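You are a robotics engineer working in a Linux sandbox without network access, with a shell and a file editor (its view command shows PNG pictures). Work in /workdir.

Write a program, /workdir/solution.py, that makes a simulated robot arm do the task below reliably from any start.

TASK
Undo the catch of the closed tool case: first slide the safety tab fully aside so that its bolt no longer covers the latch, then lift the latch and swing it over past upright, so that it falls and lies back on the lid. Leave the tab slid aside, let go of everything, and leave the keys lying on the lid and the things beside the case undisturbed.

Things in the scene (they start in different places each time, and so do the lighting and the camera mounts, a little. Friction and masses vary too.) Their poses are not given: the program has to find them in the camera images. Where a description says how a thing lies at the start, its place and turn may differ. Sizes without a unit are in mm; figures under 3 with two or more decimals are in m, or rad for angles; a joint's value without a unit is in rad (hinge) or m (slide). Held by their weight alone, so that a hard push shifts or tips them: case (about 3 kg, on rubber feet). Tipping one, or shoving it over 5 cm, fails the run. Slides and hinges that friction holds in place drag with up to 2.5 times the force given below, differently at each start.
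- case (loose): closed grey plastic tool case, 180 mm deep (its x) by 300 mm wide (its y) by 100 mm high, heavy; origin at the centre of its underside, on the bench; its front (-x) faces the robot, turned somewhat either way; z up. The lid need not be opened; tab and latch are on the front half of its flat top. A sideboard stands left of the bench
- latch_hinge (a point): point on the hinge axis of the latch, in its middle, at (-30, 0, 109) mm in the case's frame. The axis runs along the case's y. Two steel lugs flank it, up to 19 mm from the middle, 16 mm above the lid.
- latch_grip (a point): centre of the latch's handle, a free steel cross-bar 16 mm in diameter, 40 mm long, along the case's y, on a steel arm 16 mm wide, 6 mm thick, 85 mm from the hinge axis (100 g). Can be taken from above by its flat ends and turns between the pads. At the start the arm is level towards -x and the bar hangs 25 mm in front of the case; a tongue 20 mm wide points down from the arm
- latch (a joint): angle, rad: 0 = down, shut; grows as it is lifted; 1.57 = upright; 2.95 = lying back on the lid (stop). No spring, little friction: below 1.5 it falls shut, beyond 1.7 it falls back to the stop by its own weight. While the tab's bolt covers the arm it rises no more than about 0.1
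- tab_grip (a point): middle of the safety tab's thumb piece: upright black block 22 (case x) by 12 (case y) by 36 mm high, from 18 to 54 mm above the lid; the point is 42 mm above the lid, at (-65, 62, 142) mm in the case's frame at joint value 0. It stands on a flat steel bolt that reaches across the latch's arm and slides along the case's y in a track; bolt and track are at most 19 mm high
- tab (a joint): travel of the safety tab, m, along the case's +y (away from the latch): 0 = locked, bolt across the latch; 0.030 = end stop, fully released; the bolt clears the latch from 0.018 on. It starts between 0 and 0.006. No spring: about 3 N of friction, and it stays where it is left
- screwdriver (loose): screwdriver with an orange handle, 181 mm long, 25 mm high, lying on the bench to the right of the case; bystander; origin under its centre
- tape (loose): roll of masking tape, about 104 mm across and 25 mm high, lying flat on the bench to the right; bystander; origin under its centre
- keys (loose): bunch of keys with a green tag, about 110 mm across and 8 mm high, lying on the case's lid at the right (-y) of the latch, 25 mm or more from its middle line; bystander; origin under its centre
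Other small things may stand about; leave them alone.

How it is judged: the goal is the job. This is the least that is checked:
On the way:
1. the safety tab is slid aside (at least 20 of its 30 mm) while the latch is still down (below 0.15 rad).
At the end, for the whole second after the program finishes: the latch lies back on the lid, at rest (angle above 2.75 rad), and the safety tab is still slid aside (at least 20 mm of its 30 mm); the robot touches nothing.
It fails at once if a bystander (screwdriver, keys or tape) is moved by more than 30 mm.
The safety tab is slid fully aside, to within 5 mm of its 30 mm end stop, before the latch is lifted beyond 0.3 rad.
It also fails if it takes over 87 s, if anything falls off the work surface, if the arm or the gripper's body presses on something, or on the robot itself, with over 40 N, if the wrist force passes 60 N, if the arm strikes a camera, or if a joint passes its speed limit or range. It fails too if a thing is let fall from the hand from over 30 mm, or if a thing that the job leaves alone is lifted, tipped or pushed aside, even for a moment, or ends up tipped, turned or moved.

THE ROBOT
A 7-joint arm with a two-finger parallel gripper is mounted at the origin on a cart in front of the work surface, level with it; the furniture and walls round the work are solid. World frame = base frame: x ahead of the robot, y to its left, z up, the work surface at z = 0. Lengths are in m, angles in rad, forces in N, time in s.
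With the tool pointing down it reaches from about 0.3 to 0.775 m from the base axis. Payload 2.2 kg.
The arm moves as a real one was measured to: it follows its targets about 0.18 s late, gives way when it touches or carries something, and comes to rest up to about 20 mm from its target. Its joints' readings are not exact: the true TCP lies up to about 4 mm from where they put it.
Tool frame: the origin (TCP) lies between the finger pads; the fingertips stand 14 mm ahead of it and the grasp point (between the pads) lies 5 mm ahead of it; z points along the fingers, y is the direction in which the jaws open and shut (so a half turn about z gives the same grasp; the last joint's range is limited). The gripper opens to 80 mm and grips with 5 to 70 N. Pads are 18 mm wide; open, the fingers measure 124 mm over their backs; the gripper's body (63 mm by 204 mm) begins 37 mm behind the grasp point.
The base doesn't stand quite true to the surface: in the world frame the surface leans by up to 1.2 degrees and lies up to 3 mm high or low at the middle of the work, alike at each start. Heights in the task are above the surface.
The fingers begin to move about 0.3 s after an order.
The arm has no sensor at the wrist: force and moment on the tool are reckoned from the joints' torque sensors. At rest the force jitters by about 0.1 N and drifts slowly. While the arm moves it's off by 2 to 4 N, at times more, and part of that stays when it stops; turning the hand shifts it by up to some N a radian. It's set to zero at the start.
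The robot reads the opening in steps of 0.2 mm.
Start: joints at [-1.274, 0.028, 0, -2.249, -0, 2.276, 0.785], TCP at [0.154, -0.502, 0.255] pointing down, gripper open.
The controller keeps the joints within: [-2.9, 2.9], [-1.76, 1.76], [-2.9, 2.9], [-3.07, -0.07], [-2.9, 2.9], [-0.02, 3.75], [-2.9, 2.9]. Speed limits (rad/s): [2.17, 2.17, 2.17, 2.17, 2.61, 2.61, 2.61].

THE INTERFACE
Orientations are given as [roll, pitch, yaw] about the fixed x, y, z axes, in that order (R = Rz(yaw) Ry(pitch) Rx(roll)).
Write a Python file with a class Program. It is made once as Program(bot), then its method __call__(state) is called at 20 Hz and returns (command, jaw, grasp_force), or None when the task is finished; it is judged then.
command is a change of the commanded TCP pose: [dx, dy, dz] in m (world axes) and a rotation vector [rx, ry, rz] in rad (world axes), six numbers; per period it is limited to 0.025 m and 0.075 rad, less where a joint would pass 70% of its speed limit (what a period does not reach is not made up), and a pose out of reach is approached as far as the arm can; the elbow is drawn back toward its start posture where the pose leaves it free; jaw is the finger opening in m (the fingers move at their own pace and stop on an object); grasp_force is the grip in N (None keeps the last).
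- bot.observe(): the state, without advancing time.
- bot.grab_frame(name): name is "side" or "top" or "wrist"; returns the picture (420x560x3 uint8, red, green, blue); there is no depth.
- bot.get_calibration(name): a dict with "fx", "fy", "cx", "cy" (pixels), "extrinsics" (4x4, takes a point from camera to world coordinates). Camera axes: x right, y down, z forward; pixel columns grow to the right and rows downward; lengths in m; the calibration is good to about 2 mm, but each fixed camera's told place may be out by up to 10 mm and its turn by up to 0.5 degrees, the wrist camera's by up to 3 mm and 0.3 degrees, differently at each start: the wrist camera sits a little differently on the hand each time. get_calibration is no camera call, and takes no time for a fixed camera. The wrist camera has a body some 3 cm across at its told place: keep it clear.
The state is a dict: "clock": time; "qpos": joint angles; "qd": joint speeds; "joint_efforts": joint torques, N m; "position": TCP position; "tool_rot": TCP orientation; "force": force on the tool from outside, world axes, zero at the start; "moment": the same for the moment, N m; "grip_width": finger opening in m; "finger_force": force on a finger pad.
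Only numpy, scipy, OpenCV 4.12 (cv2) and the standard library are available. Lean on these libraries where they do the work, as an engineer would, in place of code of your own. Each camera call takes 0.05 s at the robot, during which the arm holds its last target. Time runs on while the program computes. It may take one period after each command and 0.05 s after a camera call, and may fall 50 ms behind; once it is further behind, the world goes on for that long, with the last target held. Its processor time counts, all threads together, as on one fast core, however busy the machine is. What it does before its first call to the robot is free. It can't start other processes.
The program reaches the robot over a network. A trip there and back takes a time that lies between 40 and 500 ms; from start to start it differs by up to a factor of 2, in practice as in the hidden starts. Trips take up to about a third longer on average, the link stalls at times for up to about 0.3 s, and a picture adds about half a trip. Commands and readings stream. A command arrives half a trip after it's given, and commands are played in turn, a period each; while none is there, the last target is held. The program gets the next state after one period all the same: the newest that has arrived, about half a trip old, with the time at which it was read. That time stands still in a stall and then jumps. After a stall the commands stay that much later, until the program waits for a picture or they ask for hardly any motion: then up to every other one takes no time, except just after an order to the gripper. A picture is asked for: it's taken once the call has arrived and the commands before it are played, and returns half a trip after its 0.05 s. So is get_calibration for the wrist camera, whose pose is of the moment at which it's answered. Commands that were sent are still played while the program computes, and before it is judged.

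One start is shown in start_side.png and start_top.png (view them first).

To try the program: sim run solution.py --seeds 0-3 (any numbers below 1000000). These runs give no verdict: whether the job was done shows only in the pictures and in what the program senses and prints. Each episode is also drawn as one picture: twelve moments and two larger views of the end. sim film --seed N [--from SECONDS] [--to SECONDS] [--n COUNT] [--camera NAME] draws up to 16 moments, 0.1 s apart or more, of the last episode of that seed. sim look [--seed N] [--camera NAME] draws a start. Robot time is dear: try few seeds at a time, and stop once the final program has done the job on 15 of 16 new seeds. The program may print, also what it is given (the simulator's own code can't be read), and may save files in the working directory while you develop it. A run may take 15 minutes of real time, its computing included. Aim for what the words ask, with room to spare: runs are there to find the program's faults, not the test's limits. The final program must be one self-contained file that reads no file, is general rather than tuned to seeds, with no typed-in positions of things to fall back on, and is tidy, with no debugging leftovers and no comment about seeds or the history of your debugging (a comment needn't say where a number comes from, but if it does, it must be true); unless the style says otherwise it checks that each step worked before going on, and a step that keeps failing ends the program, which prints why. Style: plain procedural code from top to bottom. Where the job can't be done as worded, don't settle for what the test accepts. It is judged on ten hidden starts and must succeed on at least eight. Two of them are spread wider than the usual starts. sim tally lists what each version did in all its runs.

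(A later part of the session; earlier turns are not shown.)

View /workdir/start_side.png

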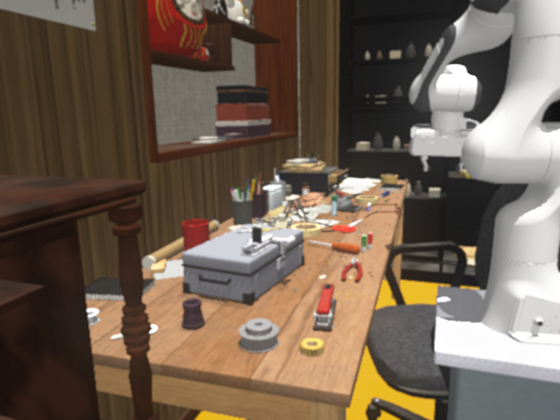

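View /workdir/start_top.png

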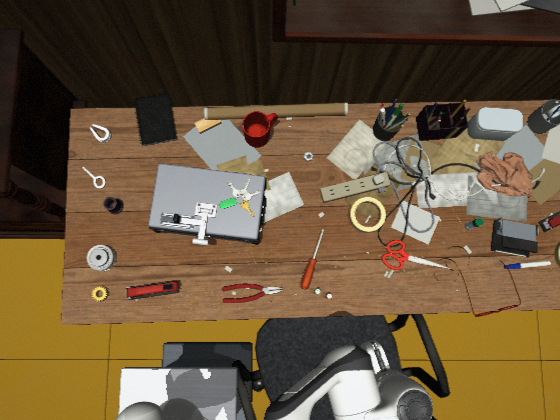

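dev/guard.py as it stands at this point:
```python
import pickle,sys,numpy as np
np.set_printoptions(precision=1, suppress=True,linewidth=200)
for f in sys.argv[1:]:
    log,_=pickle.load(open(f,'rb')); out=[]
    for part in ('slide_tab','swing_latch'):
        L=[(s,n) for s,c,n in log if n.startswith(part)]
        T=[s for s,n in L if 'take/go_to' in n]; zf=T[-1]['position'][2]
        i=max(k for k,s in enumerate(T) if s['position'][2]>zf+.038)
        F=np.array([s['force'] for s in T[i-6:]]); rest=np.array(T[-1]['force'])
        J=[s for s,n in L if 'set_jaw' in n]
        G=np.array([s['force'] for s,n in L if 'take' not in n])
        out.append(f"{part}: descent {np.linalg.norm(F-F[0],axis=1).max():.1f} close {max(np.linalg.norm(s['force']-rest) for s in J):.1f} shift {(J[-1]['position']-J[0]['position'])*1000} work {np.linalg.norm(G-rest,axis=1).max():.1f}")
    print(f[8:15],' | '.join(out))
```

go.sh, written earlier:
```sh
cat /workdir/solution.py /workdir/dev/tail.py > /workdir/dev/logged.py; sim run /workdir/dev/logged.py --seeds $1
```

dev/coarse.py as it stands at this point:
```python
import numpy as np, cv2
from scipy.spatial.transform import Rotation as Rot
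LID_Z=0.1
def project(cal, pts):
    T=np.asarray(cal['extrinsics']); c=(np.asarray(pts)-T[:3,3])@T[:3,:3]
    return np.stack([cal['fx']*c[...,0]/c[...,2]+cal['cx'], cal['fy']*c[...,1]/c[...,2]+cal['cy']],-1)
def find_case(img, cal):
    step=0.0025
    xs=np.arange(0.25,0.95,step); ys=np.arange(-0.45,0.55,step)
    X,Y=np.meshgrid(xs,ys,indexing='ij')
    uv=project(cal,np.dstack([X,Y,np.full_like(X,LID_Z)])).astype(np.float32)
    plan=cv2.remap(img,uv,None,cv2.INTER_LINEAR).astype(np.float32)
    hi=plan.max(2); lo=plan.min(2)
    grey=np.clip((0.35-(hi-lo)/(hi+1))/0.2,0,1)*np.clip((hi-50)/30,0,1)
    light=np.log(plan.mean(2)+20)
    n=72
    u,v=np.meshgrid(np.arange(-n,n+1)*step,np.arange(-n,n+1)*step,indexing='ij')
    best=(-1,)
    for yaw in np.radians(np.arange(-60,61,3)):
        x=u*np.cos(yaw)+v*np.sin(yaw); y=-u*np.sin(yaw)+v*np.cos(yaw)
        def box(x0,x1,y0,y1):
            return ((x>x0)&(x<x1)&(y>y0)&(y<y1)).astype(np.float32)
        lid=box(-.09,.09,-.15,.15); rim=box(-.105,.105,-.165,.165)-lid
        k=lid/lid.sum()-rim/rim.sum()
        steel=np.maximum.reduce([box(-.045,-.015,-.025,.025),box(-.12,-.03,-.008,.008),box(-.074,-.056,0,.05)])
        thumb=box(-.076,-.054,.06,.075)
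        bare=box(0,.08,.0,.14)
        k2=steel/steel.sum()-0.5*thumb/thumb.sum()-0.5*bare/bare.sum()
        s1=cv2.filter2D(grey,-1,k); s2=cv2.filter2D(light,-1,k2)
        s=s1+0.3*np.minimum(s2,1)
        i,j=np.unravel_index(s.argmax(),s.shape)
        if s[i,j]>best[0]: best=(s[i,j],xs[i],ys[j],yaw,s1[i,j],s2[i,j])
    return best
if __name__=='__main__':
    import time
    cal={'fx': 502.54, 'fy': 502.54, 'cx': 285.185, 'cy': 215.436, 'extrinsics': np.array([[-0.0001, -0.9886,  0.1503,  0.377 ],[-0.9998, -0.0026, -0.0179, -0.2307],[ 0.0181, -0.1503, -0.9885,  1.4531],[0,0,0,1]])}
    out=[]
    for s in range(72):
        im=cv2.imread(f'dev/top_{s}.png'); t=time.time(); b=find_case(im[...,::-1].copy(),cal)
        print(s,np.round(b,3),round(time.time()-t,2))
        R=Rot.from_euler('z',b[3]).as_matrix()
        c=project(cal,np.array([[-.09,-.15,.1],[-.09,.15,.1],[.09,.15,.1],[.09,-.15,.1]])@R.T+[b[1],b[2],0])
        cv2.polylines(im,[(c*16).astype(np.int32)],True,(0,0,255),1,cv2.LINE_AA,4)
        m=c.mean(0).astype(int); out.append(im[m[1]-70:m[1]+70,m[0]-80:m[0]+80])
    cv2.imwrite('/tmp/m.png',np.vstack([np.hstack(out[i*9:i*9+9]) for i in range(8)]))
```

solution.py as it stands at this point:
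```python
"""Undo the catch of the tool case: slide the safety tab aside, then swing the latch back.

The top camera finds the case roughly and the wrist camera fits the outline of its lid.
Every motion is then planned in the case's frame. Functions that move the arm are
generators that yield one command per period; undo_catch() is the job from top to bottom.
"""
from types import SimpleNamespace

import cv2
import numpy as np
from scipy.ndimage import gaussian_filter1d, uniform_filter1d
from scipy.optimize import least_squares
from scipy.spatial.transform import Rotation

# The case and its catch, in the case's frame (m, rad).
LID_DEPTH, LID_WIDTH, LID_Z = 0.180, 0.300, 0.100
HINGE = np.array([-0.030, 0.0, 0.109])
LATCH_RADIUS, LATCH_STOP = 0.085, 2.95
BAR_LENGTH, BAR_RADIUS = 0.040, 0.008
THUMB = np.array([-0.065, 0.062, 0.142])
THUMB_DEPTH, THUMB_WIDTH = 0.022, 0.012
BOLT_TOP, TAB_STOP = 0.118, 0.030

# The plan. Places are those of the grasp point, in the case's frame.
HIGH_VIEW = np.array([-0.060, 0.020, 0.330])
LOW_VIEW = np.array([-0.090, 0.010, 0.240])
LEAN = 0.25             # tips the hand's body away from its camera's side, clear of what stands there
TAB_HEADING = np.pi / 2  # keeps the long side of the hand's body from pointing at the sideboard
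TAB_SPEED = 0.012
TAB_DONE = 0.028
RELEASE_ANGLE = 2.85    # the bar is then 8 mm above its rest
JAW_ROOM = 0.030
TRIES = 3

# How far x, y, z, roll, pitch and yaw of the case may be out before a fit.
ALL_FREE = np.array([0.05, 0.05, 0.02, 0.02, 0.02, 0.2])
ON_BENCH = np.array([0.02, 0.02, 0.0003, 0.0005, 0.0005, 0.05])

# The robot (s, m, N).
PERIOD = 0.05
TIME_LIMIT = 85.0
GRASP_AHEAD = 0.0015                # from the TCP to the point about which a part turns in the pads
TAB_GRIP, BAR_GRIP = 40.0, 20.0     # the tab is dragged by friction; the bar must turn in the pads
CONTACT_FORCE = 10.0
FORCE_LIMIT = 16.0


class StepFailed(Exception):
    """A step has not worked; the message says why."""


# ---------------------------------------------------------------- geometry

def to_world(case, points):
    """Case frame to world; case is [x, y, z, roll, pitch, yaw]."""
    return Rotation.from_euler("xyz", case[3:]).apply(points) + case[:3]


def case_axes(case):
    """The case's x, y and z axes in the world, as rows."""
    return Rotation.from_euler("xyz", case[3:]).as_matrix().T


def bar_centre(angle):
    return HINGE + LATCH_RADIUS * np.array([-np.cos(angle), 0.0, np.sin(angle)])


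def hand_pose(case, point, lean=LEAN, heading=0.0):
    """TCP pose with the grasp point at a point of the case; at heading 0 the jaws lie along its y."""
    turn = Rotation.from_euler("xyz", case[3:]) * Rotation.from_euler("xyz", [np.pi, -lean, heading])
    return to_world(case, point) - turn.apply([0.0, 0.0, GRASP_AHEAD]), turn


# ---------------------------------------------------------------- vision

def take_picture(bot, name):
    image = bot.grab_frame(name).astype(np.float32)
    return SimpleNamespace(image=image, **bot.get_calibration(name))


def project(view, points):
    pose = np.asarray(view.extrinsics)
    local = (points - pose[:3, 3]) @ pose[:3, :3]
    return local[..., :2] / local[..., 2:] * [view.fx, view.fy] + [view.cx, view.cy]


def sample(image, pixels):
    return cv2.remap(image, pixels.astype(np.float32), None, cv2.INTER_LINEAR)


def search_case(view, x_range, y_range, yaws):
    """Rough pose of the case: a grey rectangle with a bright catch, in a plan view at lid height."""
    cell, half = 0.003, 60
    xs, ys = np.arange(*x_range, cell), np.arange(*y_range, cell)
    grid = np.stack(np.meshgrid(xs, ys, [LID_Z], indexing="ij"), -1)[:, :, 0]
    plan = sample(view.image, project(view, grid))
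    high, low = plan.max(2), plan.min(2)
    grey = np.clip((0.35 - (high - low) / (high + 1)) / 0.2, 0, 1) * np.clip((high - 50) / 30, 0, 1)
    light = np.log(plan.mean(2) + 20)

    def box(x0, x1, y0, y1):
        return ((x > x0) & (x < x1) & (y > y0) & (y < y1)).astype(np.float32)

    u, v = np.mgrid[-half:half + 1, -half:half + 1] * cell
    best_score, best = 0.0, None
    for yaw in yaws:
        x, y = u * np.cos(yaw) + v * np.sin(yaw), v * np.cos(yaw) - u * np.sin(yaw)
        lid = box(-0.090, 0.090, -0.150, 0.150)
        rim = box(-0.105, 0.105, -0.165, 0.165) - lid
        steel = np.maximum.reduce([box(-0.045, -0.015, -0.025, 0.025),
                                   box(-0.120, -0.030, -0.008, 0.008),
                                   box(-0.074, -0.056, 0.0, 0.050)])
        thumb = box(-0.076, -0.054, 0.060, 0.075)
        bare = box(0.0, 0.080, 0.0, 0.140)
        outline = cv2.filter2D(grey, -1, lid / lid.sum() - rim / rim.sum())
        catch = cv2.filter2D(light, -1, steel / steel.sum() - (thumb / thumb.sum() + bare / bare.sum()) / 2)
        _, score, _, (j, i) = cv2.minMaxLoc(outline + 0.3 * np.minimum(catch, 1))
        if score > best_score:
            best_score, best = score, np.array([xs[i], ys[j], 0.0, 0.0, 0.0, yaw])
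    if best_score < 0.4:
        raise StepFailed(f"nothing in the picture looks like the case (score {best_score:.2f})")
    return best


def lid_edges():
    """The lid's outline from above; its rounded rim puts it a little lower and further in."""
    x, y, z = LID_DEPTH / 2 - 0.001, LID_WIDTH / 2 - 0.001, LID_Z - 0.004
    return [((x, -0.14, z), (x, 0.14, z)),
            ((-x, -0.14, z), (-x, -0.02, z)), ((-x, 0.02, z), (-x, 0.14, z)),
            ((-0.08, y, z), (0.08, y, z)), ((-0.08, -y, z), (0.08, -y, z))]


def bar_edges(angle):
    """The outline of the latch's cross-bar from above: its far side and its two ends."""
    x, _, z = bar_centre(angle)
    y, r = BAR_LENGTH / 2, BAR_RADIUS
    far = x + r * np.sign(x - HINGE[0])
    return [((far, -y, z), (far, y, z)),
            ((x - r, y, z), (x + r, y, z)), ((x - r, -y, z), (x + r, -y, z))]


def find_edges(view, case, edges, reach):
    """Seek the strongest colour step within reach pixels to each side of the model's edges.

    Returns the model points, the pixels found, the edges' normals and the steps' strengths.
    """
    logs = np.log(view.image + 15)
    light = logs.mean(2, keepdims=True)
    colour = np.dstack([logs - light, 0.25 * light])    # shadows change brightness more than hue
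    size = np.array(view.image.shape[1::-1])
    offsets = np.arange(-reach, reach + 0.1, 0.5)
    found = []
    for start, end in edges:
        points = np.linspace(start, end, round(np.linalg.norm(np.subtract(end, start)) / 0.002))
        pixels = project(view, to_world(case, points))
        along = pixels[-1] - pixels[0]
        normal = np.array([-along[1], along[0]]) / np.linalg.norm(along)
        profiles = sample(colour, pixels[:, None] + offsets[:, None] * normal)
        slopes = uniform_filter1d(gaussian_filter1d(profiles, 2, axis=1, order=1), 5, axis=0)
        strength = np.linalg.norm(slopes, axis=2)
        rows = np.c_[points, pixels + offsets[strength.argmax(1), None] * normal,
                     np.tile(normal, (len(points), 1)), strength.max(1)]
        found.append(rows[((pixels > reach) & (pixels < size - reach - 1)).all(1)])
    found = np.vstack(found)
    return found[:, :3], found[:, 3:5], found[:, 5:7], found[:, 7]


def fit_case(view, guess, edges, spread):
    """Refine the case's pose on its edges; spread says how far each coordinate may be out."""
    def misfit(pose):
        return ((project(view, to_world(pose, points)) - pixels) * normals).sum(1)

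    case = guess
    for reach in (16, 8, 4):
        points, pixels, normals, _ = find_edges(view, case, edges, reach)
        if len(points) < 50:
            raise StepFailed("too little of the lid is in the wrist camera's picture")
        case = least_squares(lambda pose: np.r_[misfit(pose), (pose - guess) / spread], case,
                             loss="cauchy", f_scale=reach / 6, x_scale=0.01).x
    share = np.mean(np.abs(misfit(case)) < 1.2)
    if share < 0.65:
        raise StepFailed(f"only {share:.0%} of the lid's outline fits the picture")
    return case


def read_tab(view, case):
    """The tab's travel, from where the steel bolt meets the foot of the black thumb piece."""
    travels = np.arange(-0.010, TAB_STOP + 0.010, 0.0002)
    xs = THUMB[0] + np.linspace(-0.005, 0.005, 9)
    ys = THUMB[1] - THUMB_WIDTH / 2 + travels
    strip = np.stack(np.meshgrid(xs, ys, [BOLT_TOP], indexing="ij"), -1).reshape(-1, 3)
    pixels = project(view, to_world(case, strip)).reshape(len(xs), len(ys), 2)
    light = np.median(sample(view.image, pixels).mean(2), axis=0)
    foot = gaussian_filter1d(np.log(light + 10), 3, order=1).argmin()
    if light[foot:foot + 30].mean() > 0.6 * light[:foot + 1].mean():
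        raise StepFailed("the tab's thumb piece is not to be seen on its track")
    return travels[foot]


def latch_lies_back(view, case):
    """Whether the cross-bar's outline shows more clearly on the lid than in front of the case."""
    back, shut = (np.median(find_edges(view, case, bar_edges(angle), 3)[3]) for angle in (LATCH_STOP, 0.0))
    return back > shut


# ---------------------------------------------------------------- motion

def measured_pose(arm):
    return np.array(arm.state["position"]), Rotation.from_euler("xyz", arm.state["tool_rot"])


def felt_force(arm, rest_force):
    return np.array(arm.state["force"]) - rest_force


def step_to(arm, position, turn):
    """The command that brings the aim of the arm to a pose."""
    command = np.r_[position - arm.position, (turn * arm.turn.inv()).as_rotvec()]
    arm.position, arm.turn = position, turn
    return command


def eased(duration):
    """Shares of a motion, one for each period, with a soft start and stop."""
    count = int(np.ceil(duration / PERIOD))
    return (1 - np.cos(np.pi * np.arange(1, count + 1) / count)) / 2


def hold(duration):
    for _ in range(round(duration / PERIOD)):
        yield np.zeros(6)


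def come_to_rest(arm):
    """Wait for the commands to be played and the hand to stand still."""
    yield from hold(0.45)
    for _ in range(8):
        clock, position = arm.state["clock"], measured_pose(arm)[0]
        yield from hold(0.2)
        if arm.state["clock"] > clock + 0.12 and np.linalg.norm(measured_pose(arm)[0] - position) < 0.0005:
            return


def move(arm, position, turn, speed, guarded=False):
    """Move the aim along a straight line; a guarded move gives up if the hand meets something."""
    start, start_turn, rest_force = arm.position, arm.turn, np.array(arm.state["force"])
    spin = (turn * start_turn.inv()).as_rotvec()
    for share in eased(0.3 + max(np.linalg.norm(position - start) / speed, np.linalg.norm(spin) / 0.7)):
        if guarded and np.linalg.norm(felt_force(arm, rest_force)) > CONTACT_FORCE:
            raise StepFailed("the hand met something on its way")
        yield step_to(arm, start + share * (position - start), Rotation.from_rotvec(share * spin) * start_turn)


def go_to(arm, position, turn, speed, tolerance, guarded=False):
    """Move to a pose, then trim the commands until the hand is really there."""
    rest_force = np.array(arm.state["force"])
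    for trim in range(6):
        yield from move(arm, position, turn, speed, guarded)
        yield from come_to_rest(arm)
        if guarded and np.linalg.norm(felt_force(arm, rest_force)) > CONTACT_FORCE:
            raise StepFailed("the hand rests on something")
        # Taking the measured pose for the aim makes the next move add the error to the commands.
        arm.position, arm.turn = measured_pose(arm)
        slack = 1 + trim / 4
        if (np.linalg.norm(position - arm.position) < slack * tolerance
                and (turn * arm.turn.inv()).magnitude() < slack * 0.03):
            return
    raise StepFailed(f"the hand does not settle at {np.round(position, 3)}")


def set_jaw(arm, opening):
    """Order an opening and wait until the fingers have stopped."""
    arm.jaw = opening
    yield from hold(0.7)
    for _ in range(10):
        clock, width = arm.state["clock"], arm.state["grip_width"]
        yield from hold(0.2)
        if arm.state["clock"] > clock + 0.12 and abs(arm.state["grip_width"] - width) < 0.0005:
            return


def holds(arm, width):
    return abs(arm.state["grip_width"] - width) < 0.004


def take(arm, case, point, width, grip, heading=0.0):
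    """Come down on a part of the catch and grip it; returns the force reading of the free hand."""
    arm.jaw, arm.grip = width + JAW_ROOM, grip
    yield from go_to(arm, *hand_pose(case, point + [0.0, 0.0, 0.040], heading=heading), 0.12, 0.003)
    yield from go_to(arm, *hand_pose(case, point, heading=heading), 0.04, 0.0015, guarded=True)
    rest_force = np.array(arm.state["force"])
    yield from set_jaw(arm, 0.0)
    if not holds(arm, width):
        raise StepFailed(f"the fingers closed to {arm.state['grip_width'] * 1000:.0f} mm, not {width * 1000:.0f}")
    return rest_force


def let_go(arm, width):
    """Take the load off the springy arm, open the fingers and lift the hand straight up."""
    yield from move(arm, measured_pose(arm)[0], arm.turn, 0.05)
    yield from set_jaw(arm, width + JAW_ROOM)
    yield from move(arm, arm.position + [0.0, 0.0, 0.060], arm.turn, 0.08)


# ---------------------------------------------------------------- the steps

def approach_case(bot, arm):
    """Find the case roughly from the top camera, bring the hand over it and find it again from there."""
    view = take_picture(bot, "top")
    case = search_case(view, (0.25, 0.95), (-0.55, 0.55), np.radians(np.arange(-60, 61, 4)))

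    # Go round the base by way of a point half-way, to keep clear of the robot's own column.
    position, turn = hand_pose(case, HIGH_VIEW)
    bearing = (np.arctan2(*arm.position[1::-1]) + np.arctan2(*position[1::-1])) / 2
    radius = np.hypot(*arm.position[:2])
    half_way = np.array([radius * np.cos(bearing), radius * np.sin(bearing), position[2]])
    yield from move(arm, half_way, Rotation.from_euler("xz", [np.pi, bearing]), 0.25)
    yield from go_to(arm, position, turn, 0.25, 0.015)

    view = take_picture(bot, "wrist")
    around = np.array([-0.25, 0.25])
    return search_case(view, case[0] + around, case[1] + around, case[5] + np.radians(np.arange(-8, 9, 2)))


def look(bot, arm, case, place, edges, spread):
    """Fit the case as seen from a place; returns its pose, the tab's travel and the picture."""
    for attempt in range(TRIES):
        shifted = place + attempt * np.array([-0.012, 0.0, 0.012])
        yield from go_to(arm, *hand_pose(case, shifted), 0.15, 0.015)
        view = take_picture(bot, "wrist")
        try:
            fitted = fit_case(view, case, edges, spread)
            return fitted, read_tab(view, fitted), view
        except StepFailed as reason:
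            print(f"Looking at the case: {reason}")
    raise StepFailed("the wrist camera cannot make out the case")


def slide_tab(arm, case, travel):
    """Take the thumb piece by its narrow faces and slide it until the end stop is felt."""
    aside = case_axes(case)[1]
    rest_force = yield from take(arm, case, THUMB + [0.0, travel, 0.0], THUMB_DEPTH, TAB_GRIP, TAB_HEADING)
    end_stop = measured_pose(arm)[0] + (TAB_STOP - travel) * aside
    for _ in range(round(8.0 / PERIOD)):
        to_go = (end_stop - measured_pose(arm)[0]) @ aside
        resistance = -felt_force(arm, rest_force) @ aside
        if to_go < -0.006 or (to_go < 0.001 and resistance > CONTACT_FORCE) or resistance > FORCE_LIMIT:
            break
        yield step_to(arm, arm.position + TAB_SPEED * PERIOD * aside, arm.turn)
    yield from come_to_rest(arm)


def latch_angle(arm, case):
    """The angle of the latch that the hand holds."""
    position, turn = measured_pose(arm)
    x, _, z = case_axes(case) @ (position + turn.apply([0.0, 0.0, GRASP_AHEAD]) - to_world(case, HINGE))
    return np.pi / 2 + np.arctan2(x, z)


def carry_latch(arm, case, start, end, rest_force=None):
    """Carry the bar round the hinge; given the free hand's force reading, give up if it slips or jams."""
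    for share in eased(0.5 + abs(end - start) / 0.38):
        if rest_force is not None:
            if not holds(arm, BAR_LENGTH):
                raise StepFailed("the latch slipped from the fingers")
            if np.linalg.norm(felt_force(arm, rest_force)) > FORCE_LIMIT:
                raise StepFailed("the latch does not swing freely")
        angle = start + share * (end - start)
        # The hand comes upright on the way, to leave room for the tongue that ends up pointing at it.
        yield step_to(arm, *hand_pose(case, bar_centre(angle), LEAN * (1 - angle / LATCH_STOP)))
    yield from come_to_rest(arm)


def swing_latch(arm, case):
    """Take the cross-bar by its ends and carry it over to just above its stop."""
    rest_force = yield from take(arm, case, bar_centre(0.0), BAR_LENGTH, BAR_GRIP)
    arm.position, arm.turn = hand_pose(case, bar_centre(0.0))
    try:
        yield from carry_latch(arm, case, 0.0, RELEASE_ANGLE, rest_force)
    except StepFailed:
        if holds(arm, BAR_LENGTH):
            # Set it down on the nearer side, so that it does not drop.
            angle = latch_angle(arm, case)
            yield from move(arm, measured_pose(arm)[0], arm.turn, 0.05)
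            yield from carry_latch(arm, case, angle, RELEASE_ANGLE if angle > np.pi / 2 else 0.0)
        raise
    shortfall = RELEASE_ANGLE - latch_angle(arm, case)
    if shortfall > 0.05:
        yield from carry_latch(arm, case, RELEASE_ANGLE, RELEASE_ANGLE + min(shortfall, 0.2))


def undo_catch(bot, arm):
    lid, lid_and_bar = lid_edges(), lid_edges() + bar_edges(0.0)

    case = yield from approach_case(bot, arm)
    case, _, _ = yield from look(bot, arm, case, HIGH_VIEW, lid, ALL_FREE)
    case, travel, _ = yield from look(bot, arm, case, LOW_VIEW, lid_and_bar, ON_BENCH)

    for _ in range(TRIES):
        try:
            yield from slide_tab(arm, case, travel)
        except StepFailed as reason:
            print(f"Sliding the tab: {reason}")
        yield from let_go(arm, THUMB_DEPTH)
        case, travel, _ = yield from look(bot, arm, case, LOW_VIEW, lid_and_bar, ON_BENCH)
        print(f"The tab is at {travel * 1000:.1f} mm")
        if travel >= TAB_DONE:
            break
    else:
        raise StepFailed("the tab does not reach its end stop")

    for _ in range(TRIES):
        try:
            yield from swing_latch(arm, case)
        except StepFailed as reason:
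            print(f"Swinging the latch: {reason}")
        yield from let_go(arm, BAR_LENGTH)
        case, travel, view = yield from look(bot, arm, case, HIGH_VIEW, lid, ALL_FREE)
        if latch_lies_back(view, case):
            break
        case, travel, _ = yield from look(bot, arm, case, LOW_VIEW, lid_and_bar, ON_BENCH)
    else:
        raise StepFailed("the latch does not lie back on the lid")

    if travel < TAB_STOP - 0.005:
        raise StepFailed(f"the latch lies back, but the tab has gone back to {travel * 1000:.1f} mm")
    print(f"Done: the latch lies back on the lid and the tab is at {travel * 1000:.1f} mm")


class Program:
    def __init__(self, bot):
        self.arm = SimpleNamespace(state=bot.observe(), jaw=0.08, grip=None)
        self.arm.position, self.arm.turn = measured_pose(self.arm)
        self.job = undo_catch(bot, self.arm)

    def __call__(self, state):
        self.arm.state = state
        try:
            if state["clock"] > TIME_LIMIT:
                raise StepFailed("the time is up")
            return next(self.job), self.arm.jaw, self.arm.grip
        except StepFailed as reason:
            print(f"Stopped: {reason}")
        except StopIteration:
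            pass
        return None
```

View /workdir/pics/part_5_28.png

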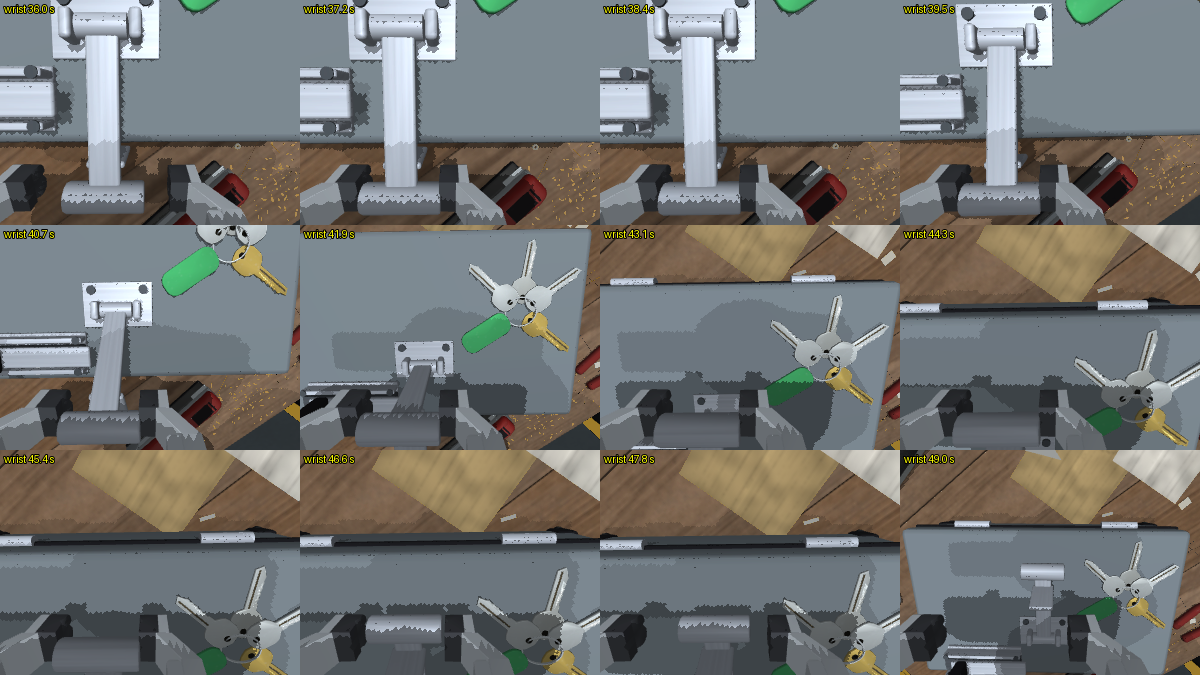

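```bash
cd /workdir; python3 - <<'E'
s=open('solution.py').read()
def rep(a,b):
    global s
    assert s.count(a)==1,a
    s=s.replace(a,b)
rep('''    yield from set_jaw(arm, 0.0)
''','''    # Close slowly: the finger that touches first has to draw the arm into line.
    for opening in np.linspace(width + JAW_ROOM / 2, width, 16):
        arm.jaw = opening
        yield np.zeros(6)
    yield from set_jaw(arm, 0.0)
''')
rep('''    return back > shut
''','''    return 6 * back > shut      # steel stands out about six times less from the lid than from the bench
''')
rep('''"""Whether the cross-bar's outline shows more clearly on the lid than in front of the case."""''','''"""Whether the cross-bar's outline shows on the lid rather than in front of the case."""''')
rep('''RELEASE_ANGLE = 2.85    # the bar is then 8 mm above its rest''','''RELEASE_ANGLE = 2.85    # just short of the stop, with the fingertips still above the keys''')
rep('''LEAN = 0.25             # tips the hand's body away from its camera's side, clear of what stands there
TAB_HEADING = np.pi / 2  # keeps the long side of the hand's body from pointing at the sideboard
''','''LEAN = 0.25                 # tips the hand's body back, away from the thumb piece or the sideboard
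TAB_HEADING = np.pi / 2     # keeps the long side of the hand's body from pointing at the sideboard
''')
rep('RELEASE_ANGLE = 2.85    #','RELEASE_ANGLE = 2.85        #')
open('solution.py','w').write(s)
E
bash dev/go.sh 100-103 | tee /tmp/o.txt; python3 dev/sum.py $(grep -o 'dev/run_.*pkl' /tmp/o.txt);  python3 dev/guard.py $(grep -o 'dev/run_.*pkl' /tmp/o.txt)
```

View /tmp/m.png

```text
seed 100: ran (55.99 s, 1.47 s of it while the program computed)
  peaks (forces smoothed over 0.04 s; joint_speed as a share of its limit): {'wrist_N': 11.17, 'joint_speed': 0.47}
  printed:
    The tab is at 30.6 mm
    Done: the latch lies back on the lid and the tab is at 30.6 mm
    /workdir/dev/run_0.34321_1799218846.pkl
seed 101: ran (56.47 s, 1.45 s of it while the program computed)
  peaks (forces smoothed over 0.04 s; joint_speed as a share of its limit): {'wrist_N': 10.95, 'joint_speed': 0.45}
  printed:
    The tab is at 31.0 mm
    Done: the latch lies back on the lid and the tab is at 31.4 mm
    /workdir/dev/run_0.35262_1799218845.pkl
seed 102: ran (55.03 s, 1.14 s of it while the program computed)
  peaks (forces smoothed over 0.04 s; joint_speed as a share of its limit): {'wrist_N': 11.95, 'joint_speed': 0.4}
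  printed:
    The tab is at 30.8 mm
    Done: the latch lies back on the lid and the tab is at 30.8 mm
    /workdir/dev/run_0.38196_1799218840.pkl
seed 103: ran (55.68 s, 1.26 s of it while the program computed)
  peaks (forces smoothed over 0.04 s; joint_speed as a share of its limit): {'wrist_N': 13.19, 'joint_speed': 0.38}
  printed:
    The tab is at 30.8 mm
    Done: the latch lies back on the lid and the tab is at 30.6 mm
    /workdir/dev/run_0.35908_1799218842.pkl
seed 100 drawn, picture: /workdir/pics/film_12_100.png
seed 101 drawn, picture: /workdir/pics/film_12_101.png
seed 102 drawn, picture: /workdir/pics/film_12_102.png
seed 103 drawn, picture: /workdir/pics/film_12_103.png
4 run
0.34321 case [593.3  62.8  -2.8 -21.5   9.9  25.9] end-start [0.4 0.  1.4] 
   share 1.0 1.0 bar back/shut [[0.7, 41.8], [9.2, 2.4]] tab0 6.4 r 84.6 82.7..91.4 91.4 a 2.85 swingF 8.7 qmargin 0.45 peak slide_tab/take/set_jaw/hold [-6.   4.3 10.3]
0.35262 case [ 610.3 -191.3    1.7  -27.     5.1 -341.7] end-start [ 0.2 -0.1  0.1] 
   share 1.0 1.0 bar back/shut [[0.6, 60.9], [11.8, 2.7]] tab0 2.6 r 84.8 82.5..91.3 91.3 a 2.84 swingF 7.1 qmargin 0.58 peak slide_tab/come_to_rest/hold [ -2.2 -18.2   2. ]
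0.38196 case [581.8 -15.7  -4.3 -22.2  15.9 224.3] end-start [ 0.7 -0.1 -2.5] 
   share 1.0 0.99 bar back/shut [[0.7, 49.6], [9.2, 2.9]] tab0 4.8 r 84.2 83.6..87.3 87.3 a 2.86 swingF 8.1 qmargin 0.42 peak slide_tab/come_to_rest/hold [ -0.4 -13.8   5.2]
0.35908 case [ 559.1 -185.     0.2  -24.5   20.7   16. ] end-start [ 1.2 -0.5 -0.7] 
   share 1.0 1.0 bar back/shut [[0.6, 47.1], [11.6, 2.7]] tab0 5.6 r 83.6 83.3..91.0 91.0 a 2.85 swingF 7.5 qmargin 0.46 peak let_go/move [ -9.4 -11.1   3.3]
0.34321 slide_tab: descent 3.4 close 9.1 shift [-1.9  0.1 -0.4] work 12.0 | swing_latch: descent 2.8 close 2.6 shift [-0.   1.2  0. ] work 9.1
0.35262 slide_tab: descent 3.6 close 9.7 shift [-1.   0.4 -0.3] work 12.3 | swing_latch: descent 2.7 close 3.1 shift [ 0.6  1.7 -0.1] work 7.6
0.38196 slide_tab: descent 3.5 close 7.0 shift [-3.  -0.8 -1. ] work 14.0 | swing_latch: descent 2.4 close 4.6 shift [ 0.1  1.4 -0. ] work 10.8
0.35908 slide_tab: descent 2.1 close 4.7 shift [-0.2  0.1 -0.1] work 12.6 | swing_latch: descent 2.6 close 5.2 shift [ 0.9  2.8 -0.4] work 8.9
```

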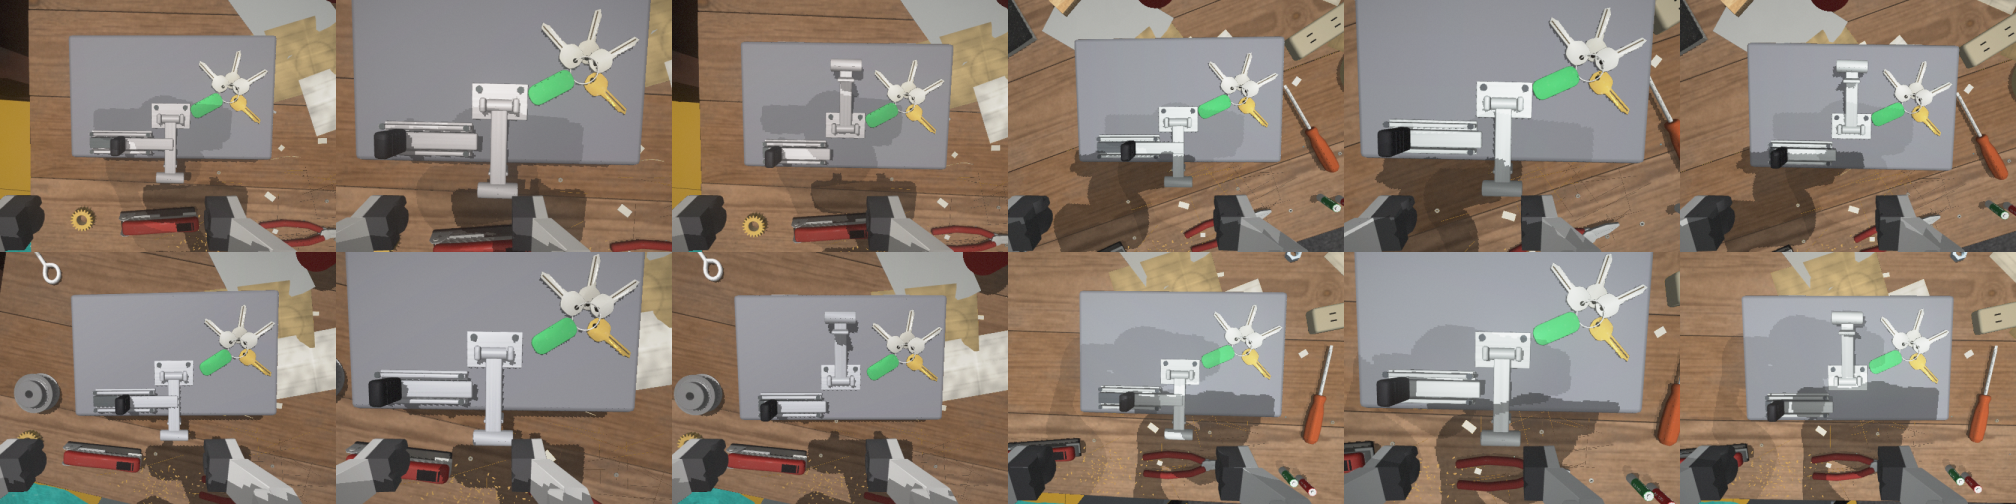

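```bash
cd /workdir; cat solution.py | sed -n 1,60p; awk 'length>115' solution.py; python3 -m pyflakes solution.py 2>/dev/null; for s in $(seq 200 299); do p=$(sim look --seed $s --camera top | cut -d' ' -f2); mv $p dev/top_$s.png; done; python3 - <<'E'
import cv2,numpy as np,solution as S
from types import SimpleNamespace as N
cal={'fx': 502.54, 'fy': 502.54, 'cx': 285.185, 'cy': 215.436, 'extrinsics': np.array([[-0.0001, -0.9886,  0.1503,  0.36 ],[-0.9998, -0.0026, -0.0179, -0.2307],[ 0.0181, -0.1503, -0.9885,  1.4531],[0,0,0,1]])}
R=[];out=[]
for s in range(200,300):
    im=cv2.imread(f'dev/top_{s}.png'); v=N(image=im[...,::-1].astype(np.float32),**cal)
    c=S.search_case(v,(0.25, 0.95), (-0.55, 0.55), np.radians(np.arange(-60, 61, 4)))
    R.append((s,c[0],c[1],c[5],np.hypot(*S.to_world(c,S.bar_centre(2.85))[:2]),np.hypot(*S.to_world(c,S.bar_centre(0))[:2]),S.to_world(c,[-.065,.092,0])[1]))
    p=S.project(v,S.to_world(c,np.array([[-.09,-.15,.1],[-.09,.15,.1],[.09,.15,.1],[.09,-.15,.1]])))
    cv2.polylines(im,[(p*16).astype(np.int32)],True,(0,0,255),1,cv2.LINE_AA,4); m=p.mean(0).astype(int); out.append(im[m[1]-65:m[1]+65,m[0]-75:m[0]+75])
cv2.imwrite('/tmp/m.png',np.vstack([np.hstack(out[i*10:i*10+10]) for i in range(10)]))
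R=np.array(R); np.set_printoptions(precision=3,suppress=True)
for k,sg,n in((4,-1,'far'),(5,1,'near'),(6,-1,'left'),(3,-1,'yaw+'),(3,1,'yaw-')): print(n,R[np.argsort(sg*R[:,k])[:2]])
E
```

View /tmp/m.png

```text
"""Undo the catch of the tool case: slide the safety tab aside, then swing the latch back.

The top camera finds the case roughly and the wrist camera fits the outline of its lid.
Every motion is then planned in the case's frame. Functions that move the arm are
generators that yield one command per period; undo_catch() is the job from top to bottom.
"""
from types import SimpleNamespace

import cv2
import numpy as np
from scipy.ndimage import gaussian_filter1d, uniform_filter1d
from scipy.optimize import least_squares
from scipy.spatial.transform import Rotation

# The case and its catch, in the case's frame (m, rad).
LID_DEPTH, LID_WIDTH, LID_Z = 0.180, 0.300, 0.100
HINGE = np.array([-0.030, 0.0, 0.109])
LATCH_RADIUS, LATCH_STOP = 0.085, 2.95
BAR_LENGTH, BAR_RADIUS = 0.040, 0.008
THUMB = np.array([-0.065, 0.062, 0.142])
THUMB_DEPTH, THUMB_WIDTH = 0.022, 0.012
BOLT_TOP, TAB_STOP = 0.118, 0.030

# The plan. Places are those of the grasp point, in the case's frame.
HIGH_VIEW = np.array([-0.060, 0.020, 0.330])
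LOW_VIEW = np.array([-0.090, 0.010, 0.240])
LEAN = 0.25                 # tips the hand's body back, away from the thumb piece or the sideboard
TAB_HEADING = np.pi / 2     # keeps the long side of the hand's body from pointing at the sideboard
TAB_SPEED = 0.012
TAB_DONE = 0.028
RELEASE_ANGLE = 2.85        # just short of the stop, with the fingertips still above the keys
JAW_ROOM = 0.030
TRIES = 3

# How far x, y, z, roll, pitch and yaw of the case may be out before a fit.
ALL_FREE = np.array([0.05, 0.05, 0.02, 0.02, 0.02, 0.2])
ON_BENCH = np.array([0.02, 0.02, 0.0003, 0.0005, 0.0005, 0.05])

# The robot (s, m, N).
PERIOD = 0.05
TIME_LIMIT = 85.0
GRASP_AHEAD = 0.0015                # from the TCP to the point about which a part turns in the pads
TAB_GRIP, BAR_GRIP = 40.0, 20.0     # the tab is dragged by friction; the bar must turn in the pads
CONTACT_FORCE = 10.0
FORCE_LIMIT = 16.0


class StepFailed(Exception):
    """A step has not worked; the message says why."""


# ---------------------------------------------------------------- geometry

def to_world(case, points):
    """Case frame to world; case is [x, y, z, roll, pitch, yaw]."""
    return Rotation.from_euler("xyz", case[3:]).apply(points) + case[:3]


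def case_axes(case):
    """The case's x, y and z axes in the world, as rows."""
far [[285.      0.706  -0.049   0.559   0.75    0.618  -0.005]
 [278.      0.643  -0.196  -0.07    0.722   0.561  -0.1  ]]
near [[295.      0.499  -0.157  -0.07    0.573   0.412  -0.061]
 [275.      0.514   0.095  -0.07    0.573   0.412   0.191]]
left [[249.      0.568   0.161  -0.14    0.638   0.487   0.261]
 [258.      0.61    0.167   0.07    0.683   0.52    0.254]]
yaw+ [[261.      0.694  -0.058   1.047   0.72    0.656  -0.068]
 [214.      0.568   0.02    0.628   0.612   0.477   0.056]]
yaw- [[277.      0.589  -0.187  -0.838   0.663   0.522  -0.077]
 [235.      0.589  -0.172  -0.628   0.662   0.507  -0.059]]
```

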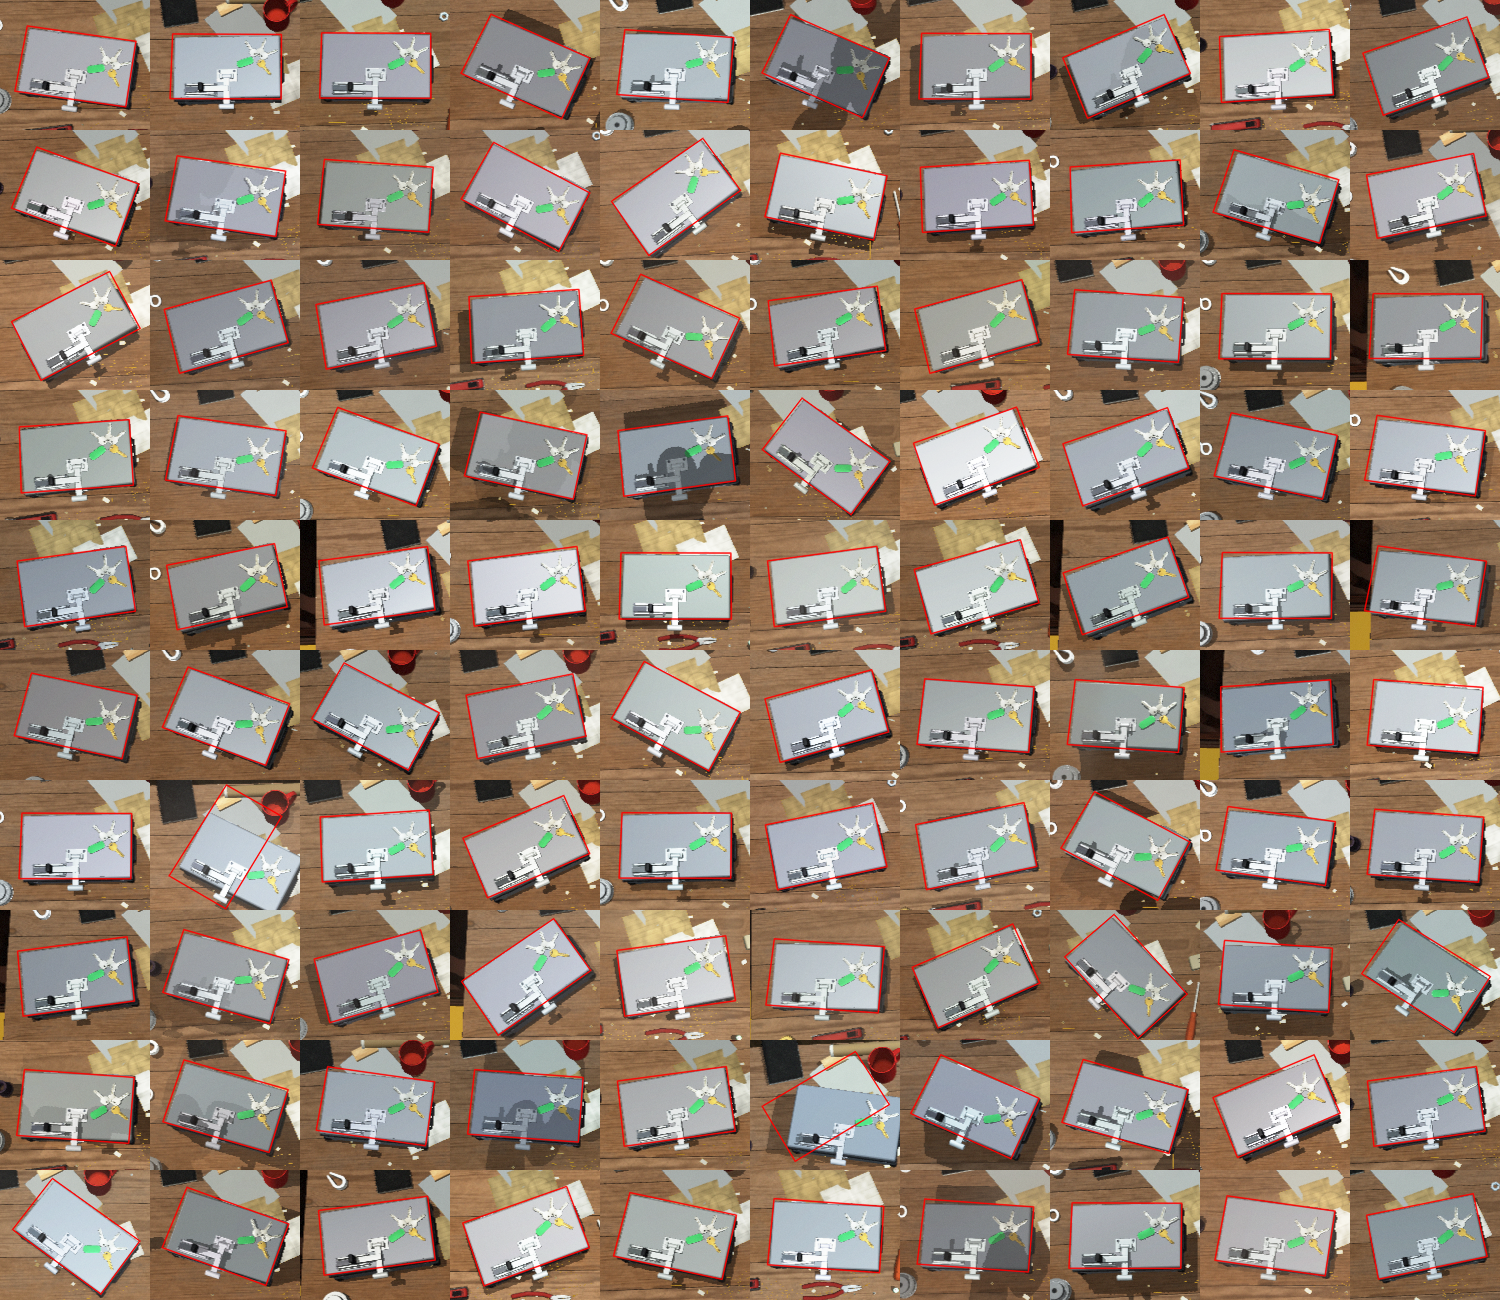

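```bash
cd /workdir; cat > dev/srch.py <<'E'
import cv2,numpy as np,sys,pickle
sys.path.insert(0,'.')
import solution as S
from types import SimpleNamespace as N
from multiprocessing import Pool
cv2.setNumThreads(1)
cal={'fx': 502.54, 'fy': 502.54, 'cx': 285.185, 'cy': 215.436, 'extrinsics': np.array([[-0.0001, -0.9886,  0.1503,  0.36 ],[-0.9998, -0.0026, -0.0179, -0.2307],[ 0.0181, -0.1503, -0.9885,  1.4531],[0,0,0,1]])}
W=[(1,.3,0),(1,.6,0),(1,.3,1),(1,.6,1),(.5,.6,1),(.5,1,1),(.5,.6,2)]
def f(s):
    view=N(image=cv2.imread(f'dev/top_{s}.png')[...,::-1].astype(np.float32),**cal)
    cell, half = 0.003, 60
    xs, ys = np.arange(.25,.95, cell), np.arange(-.55,.55, cell)
    grid = np.stack(np.meshgrid(xs, ys, [.1], indexing="ij"), -1)[:, :, 0]
    plan = S.sample(view.image, S.project(view, grid))
    high, low = plan.max(2), plan.min(2)
    grey = np.clip((0.35 - (high - low) / (high + 1)) / 0.2, 0, 1) * np.clip((high - 50) / 30, 0, 1)
    light = np.log(plan.mean(2) + 20)
    sx,sy=np.gradient(np.log(plan+20),axis=(0,1))
    rough=np.minimum(np.hypot(sx,sy).max(2)/0.06,1)
    def box(x0, x1, y0, y1): return ((x > x0) & (x < x1) & (y > y0) & (y < y1)).astype(np.float32)
    u, v = np.mgrid[-half:half + 1, -half:half + 1] * cell
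    yaws=np.radians(np.arange(-68, 69, 4)); M=[]
    for yaw in yaws:
        x, y = u * np.cos(yaw) + v * np.sin(yaw), v * np.cos(yaw) - u * np.sin(yaw)
        lid = box(-0.090, 0.090, -0.150, 0.150)
        rim = box(-0.105, 0.105, -0.165, 0.165) - lid
        steel = np.maximum.reduce([box(-0.045, -0.015, -0.025, 0.025),box(-0.120, -0.030, -0.008, 0.008),box(-0.074, -0.056, 0.0, 0.050)])
        thumb = box(-0.076, -0.054, 0.060, 0.075); bare = box(0.0, 0.080, 0.0, 0.140)
        border=box(-.093,.093,-.153,.153)-box(-.087,.087,-.147,.147)
        track=box(-.08,-.05,.03,.12)
        o=cv2.filter2D(grey, -1, lid / lid.sum() - rim / rim.sum())
        c=np.minimum(cv2.filter2D(light, -1, steel / steel.sum() - (thumb / thumb.sum() + bare / bare.sum()) / 2),1)
        e=cv2.filter2D(rough,-1,(border/border.sum()+track/track.sum())/2-bare/bare.sum())
        M.append((o,c,e))
    M=np.array(M); out=[]
    for w in W:
        T=np.tensordot(M,np.array(w,np.float32),([1],[0])); k,i,j=np.unravel_index(T.argmax(),T.shape); b=T[k,i,j]
        T[max(k-3,0):k+4,max(i-10,0):i+11,max(j-10,0):j+11]=-1
        out.append((xs[i],ys[j],yaws[k],b,T.max()))
    return out
if __name__=='__main__':
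    seeds=list(range(72))+list(range(200,300))
    R=np.array(Pool(4).map(f,seeds)); pickle.dump((seeds,R),open('/tmp/R.pkl','wb'))
    ref=R[:,3]
    for n,w in enumerate(W):
        bad=[s for s,a,b in zip(seeds,R[:,n],ref) if np.hypot(*(a-b)[:2])>.02 or abs(a[2]-b[2])>.1]
        m=(R[:,n,3]-R[:,n,4])/R[:,n,3]; print(w,'differs',bad,'min score %.2f max rival %.2f'%(R[:,n,3].min(),R[:,n,4].max()),'margins',np.sort(m)[:5].round(2),[seeds[i] for i in np.argsort(m)[:5]])
E
python3 dev/srch.py
```

```text
(1, 0.3, 0) differs [261, 285] min score 0.62 max rival 0.76 margins [0.   0.01 0.02 0.05 0.12] [285, 282, 35, 261, 283]
(1, 0.6, 0) differs [285] min score 0.75 max rival 1.06 margins [0.   0.01 0.01 0.02 0.03] [261, 282, 35, 285, 283]
(1, 0.3, 1) differs [] min score 1.36 max rival 1.32 margins [0.18 0.22 0.23 0.23 0.23] [261, 54, 242, 282, 275]
(1, 0.6, 1) differs [] min score 1.49 max rival 1.51 margins [0.19 0.2  0.21 0.21 0.23] [282, 236, 261, 229, 290]
(0.5, 0.6, 1) differs [] min score 1.24 max rival 1.28 margins [0.19 0.2  0.21 0.22 0.22] [236, 229, 282, 255, 242]
(0.5, 1, 1) differs [] min score 1.38 max rival 1.62 margins [0.09 0.13 0.14 0.15 0.16] [234, 261, 54, 214, 35]
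(0.5, 0.6, 2) differs [] min score 1.94 max rival 1.89 margins [0.17 0.19 0.2  0.21 0.21] [236, 242, 31, 229, 255]
```

```bash
cd /workdir; python3 - <<'E'
s=open('solution.py').read()
def rep(a,b):
    global s
    assert s.count(a)==1,a
    s=s.replace(a,b)
a=s.index('def search_case'); b=s.index('def lid_edges')
s=s[:a]+'''def search_case(view, x_range, y_range, yaws):
    """Rough pose of the case, by matching its colour, brightness and edges in a plan view at lid height."""
    cell, half = 0.003, 60
    xs, ys = np.arange(*x_range, cell), np.arange(*y_range, cell)
    grid = np.stack(np.meshgrid(xs, ys, [LID_Z], indexing="ij"), -1)[:, :, 0]
    plan = sample(view.image, project(view, grid))
    high, low = plan.max(2), plan.min(2)
    grey = np.clip((0.35 - (high - low) / (high + 1)) / 0.2, 0, 1) * np.clip((high - 50) / 30, 0, 1)
    light = np.log(plan.mean(2) + 20)
    edges = np.minimum(np.hypot(*np.gradient(np.log(plan + 20), axis=(0, 1))).max(2) / 0.06, 1)

    def box(x0, x1, y0, y1):
        return (x > x0) & (x < x1) & (y > y0) & (y < y1)

    def lid(margin):
        depth, width = LID_DEPTH / 2 + margin, LID_WIDTH / 2 + margin
        return box(-depth, depth, -width, width)

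    def mean(mask):
        return mask.astype(np.float32) / int(mask.sum())

    u, v = np.mgrid[-half:half + 1, -half:half + 1] * cell
    best_score, best = 0.0, None
    for yaw in yaws:
        x, y = u * np.cos(yaw) + v * np.sin(yaw), v * np.cos(yaw) - u * np.sin(yaw)
        steel = (box(-0.045, -0.015, -0.025, 0.025) | box(-0.120, -0.030, -0.008, 0.008)
                 | box(-0.074, -0.056, 0.0, 0.050))
        thumb = box(-0.076, -0.054, 0.060, 0.075)
        track = box(-0.080, -0.050, 0.030, 0.120)
        bare = box(0.0, 0.080, 0.0, 0.140)
        by_colour = cv2.filter2D(grey, -1, mean(lid(0.0)) - mean(lid(0.015) & ~lid(0.0)))
        by_light = cv2.filter2D(light, -1, mean(steel) - (mean(thumb) + mean(bare)) / 2)
        by_edges = cv2.filter2D(edges, -1, (mean(lid(0.003) & ~lid(-0.003)) + mean(track)) / 2 - mean(bare))
        _, score, _, (j, i) = cv2.minMaxLoc(by_colour + 0.3 * np.minimum(by_light, 1) + by_edges)
        if score > best_score:
            best_score, best = score, np.array([xs[i], ys[j], 0.0, 0.0, 0.0, yaw])
    if best_score < 0.9:
        raise StepFailed(f"nothing in the picture looks like the case (score {best_score:.2f})")
    return best


'''+s[b:]
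rep('np.arange(-60, 61, 4)','np.arange(-68, 69, 4)')
open('solution.py','w').write(s)
E
cat > dev/chk.py <<'E'
import cv2,numpy as np,sys,pickle,glob,time
sys.path.insert(0,'.');sys.path.insert(0,'dev')
import solution as S
from srch import cal
from types import SimpleNamespace as N
from multiprocessing import Pool
def f(s):
    return S.search_case(N(image=cv2.imread(f'dev/top_{s}.png')[...,::-1].astype(np.float32),**cal),(0.25, 0.95), (-0.55, 0.55), np.radians(np.arange(-68, 69, 4)))
seeds,R=pickle.load(open('/tmp/R.pkl','rb')); C=np.array(Pool(4).map(f,seeds)); print(abs(C[:,[0,1,5]]-R[:,3,:3]).max(0))
out=[]
for s in (261,285,282,35,277,236):
    im=cv2.imread(f'dev/top_{s}.png');c=C[seeds.index(s)]
    p=S.project(N(**cal),S.to_world(c,np.array([[-.09,-.15,.1],[-.09,.15,.1],[.09,.15,.1],[.09,-.15,.1]])))
    cv2.polylines(im,[(p*16).astype(np.int32)],True,(0,0,255),1,cv2.LINE_AA,4); m=p.mean(0).astype(int); out.append(im[m[1]-90:m[1]+90,m[0]-90:m[0]+90])
cv2.imwrite('/tmp/m.png',np.hstack(out))
_m=cv2.minMaxLoc; sc=[]
def mm(a): r=_m(a); sc.append(r[1]); return r
cv2.minMaxLoc=mm
for fn in glob.glob('dev/run_*'):
    log,views=pickle.load(open(fn,'rb')); V=lambda k:N(**dict(views[k][1],image=views[k][1]['image'].astype(np.float32)))
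    t=time.time(); c=S.search_case(V(0),(0.25, 0.95), (-0.55, 0.55), np.radians(np.arange(-68, 69, 4))); t=time.time()-t; sc.clear()
    a=np.array([-.25,.25]); w=S.search_case(V(1),c[0]+a,c[1]+a,c[5]+np.radians(np.arange(-8,9,2))); e=S.fit_case(V(1),w,S.lid_edges(),S.ALL_FREE)
    print(round(t,1),round(max(sc),2),((c-e)[[0,1,5]]*1000).round(),((w-e)[[0,1,5]]*1000).round())
E
python3 dev/chk.py
```

View /tmp/m.png

```text
[0.003      0.006      0.06981317]
2.0 1.67 [ 6. 28. 54.] [ -1.  -0. -16.]
2.0 1.88 [-2. 14. -6.] [-0.  4. -6.]
1.9 1.65 [ 6.  7. 62.] [-1.  3. -8.]
2.0 1.61 [-8. 11. -9.] [ 0.  4. -9.]
2.0 1.64 [ 2.  8. 14.] [ 1.  4. 14.]
1.9 1.55 [ 4. 10. 50.] [ -0.   0. -20.]
2.0 1.82 [-9. 21. 11.] [-1.  5. 11.]
2.0 1.64 [10. 17. 57.] [ -3.   4. -13.]
2.0 1.71 [ 1.  4. 27.] [-0.  3. -8.]
2.0 1.73 [-4. -9. 43.] [ -2.   2. -27.]
```

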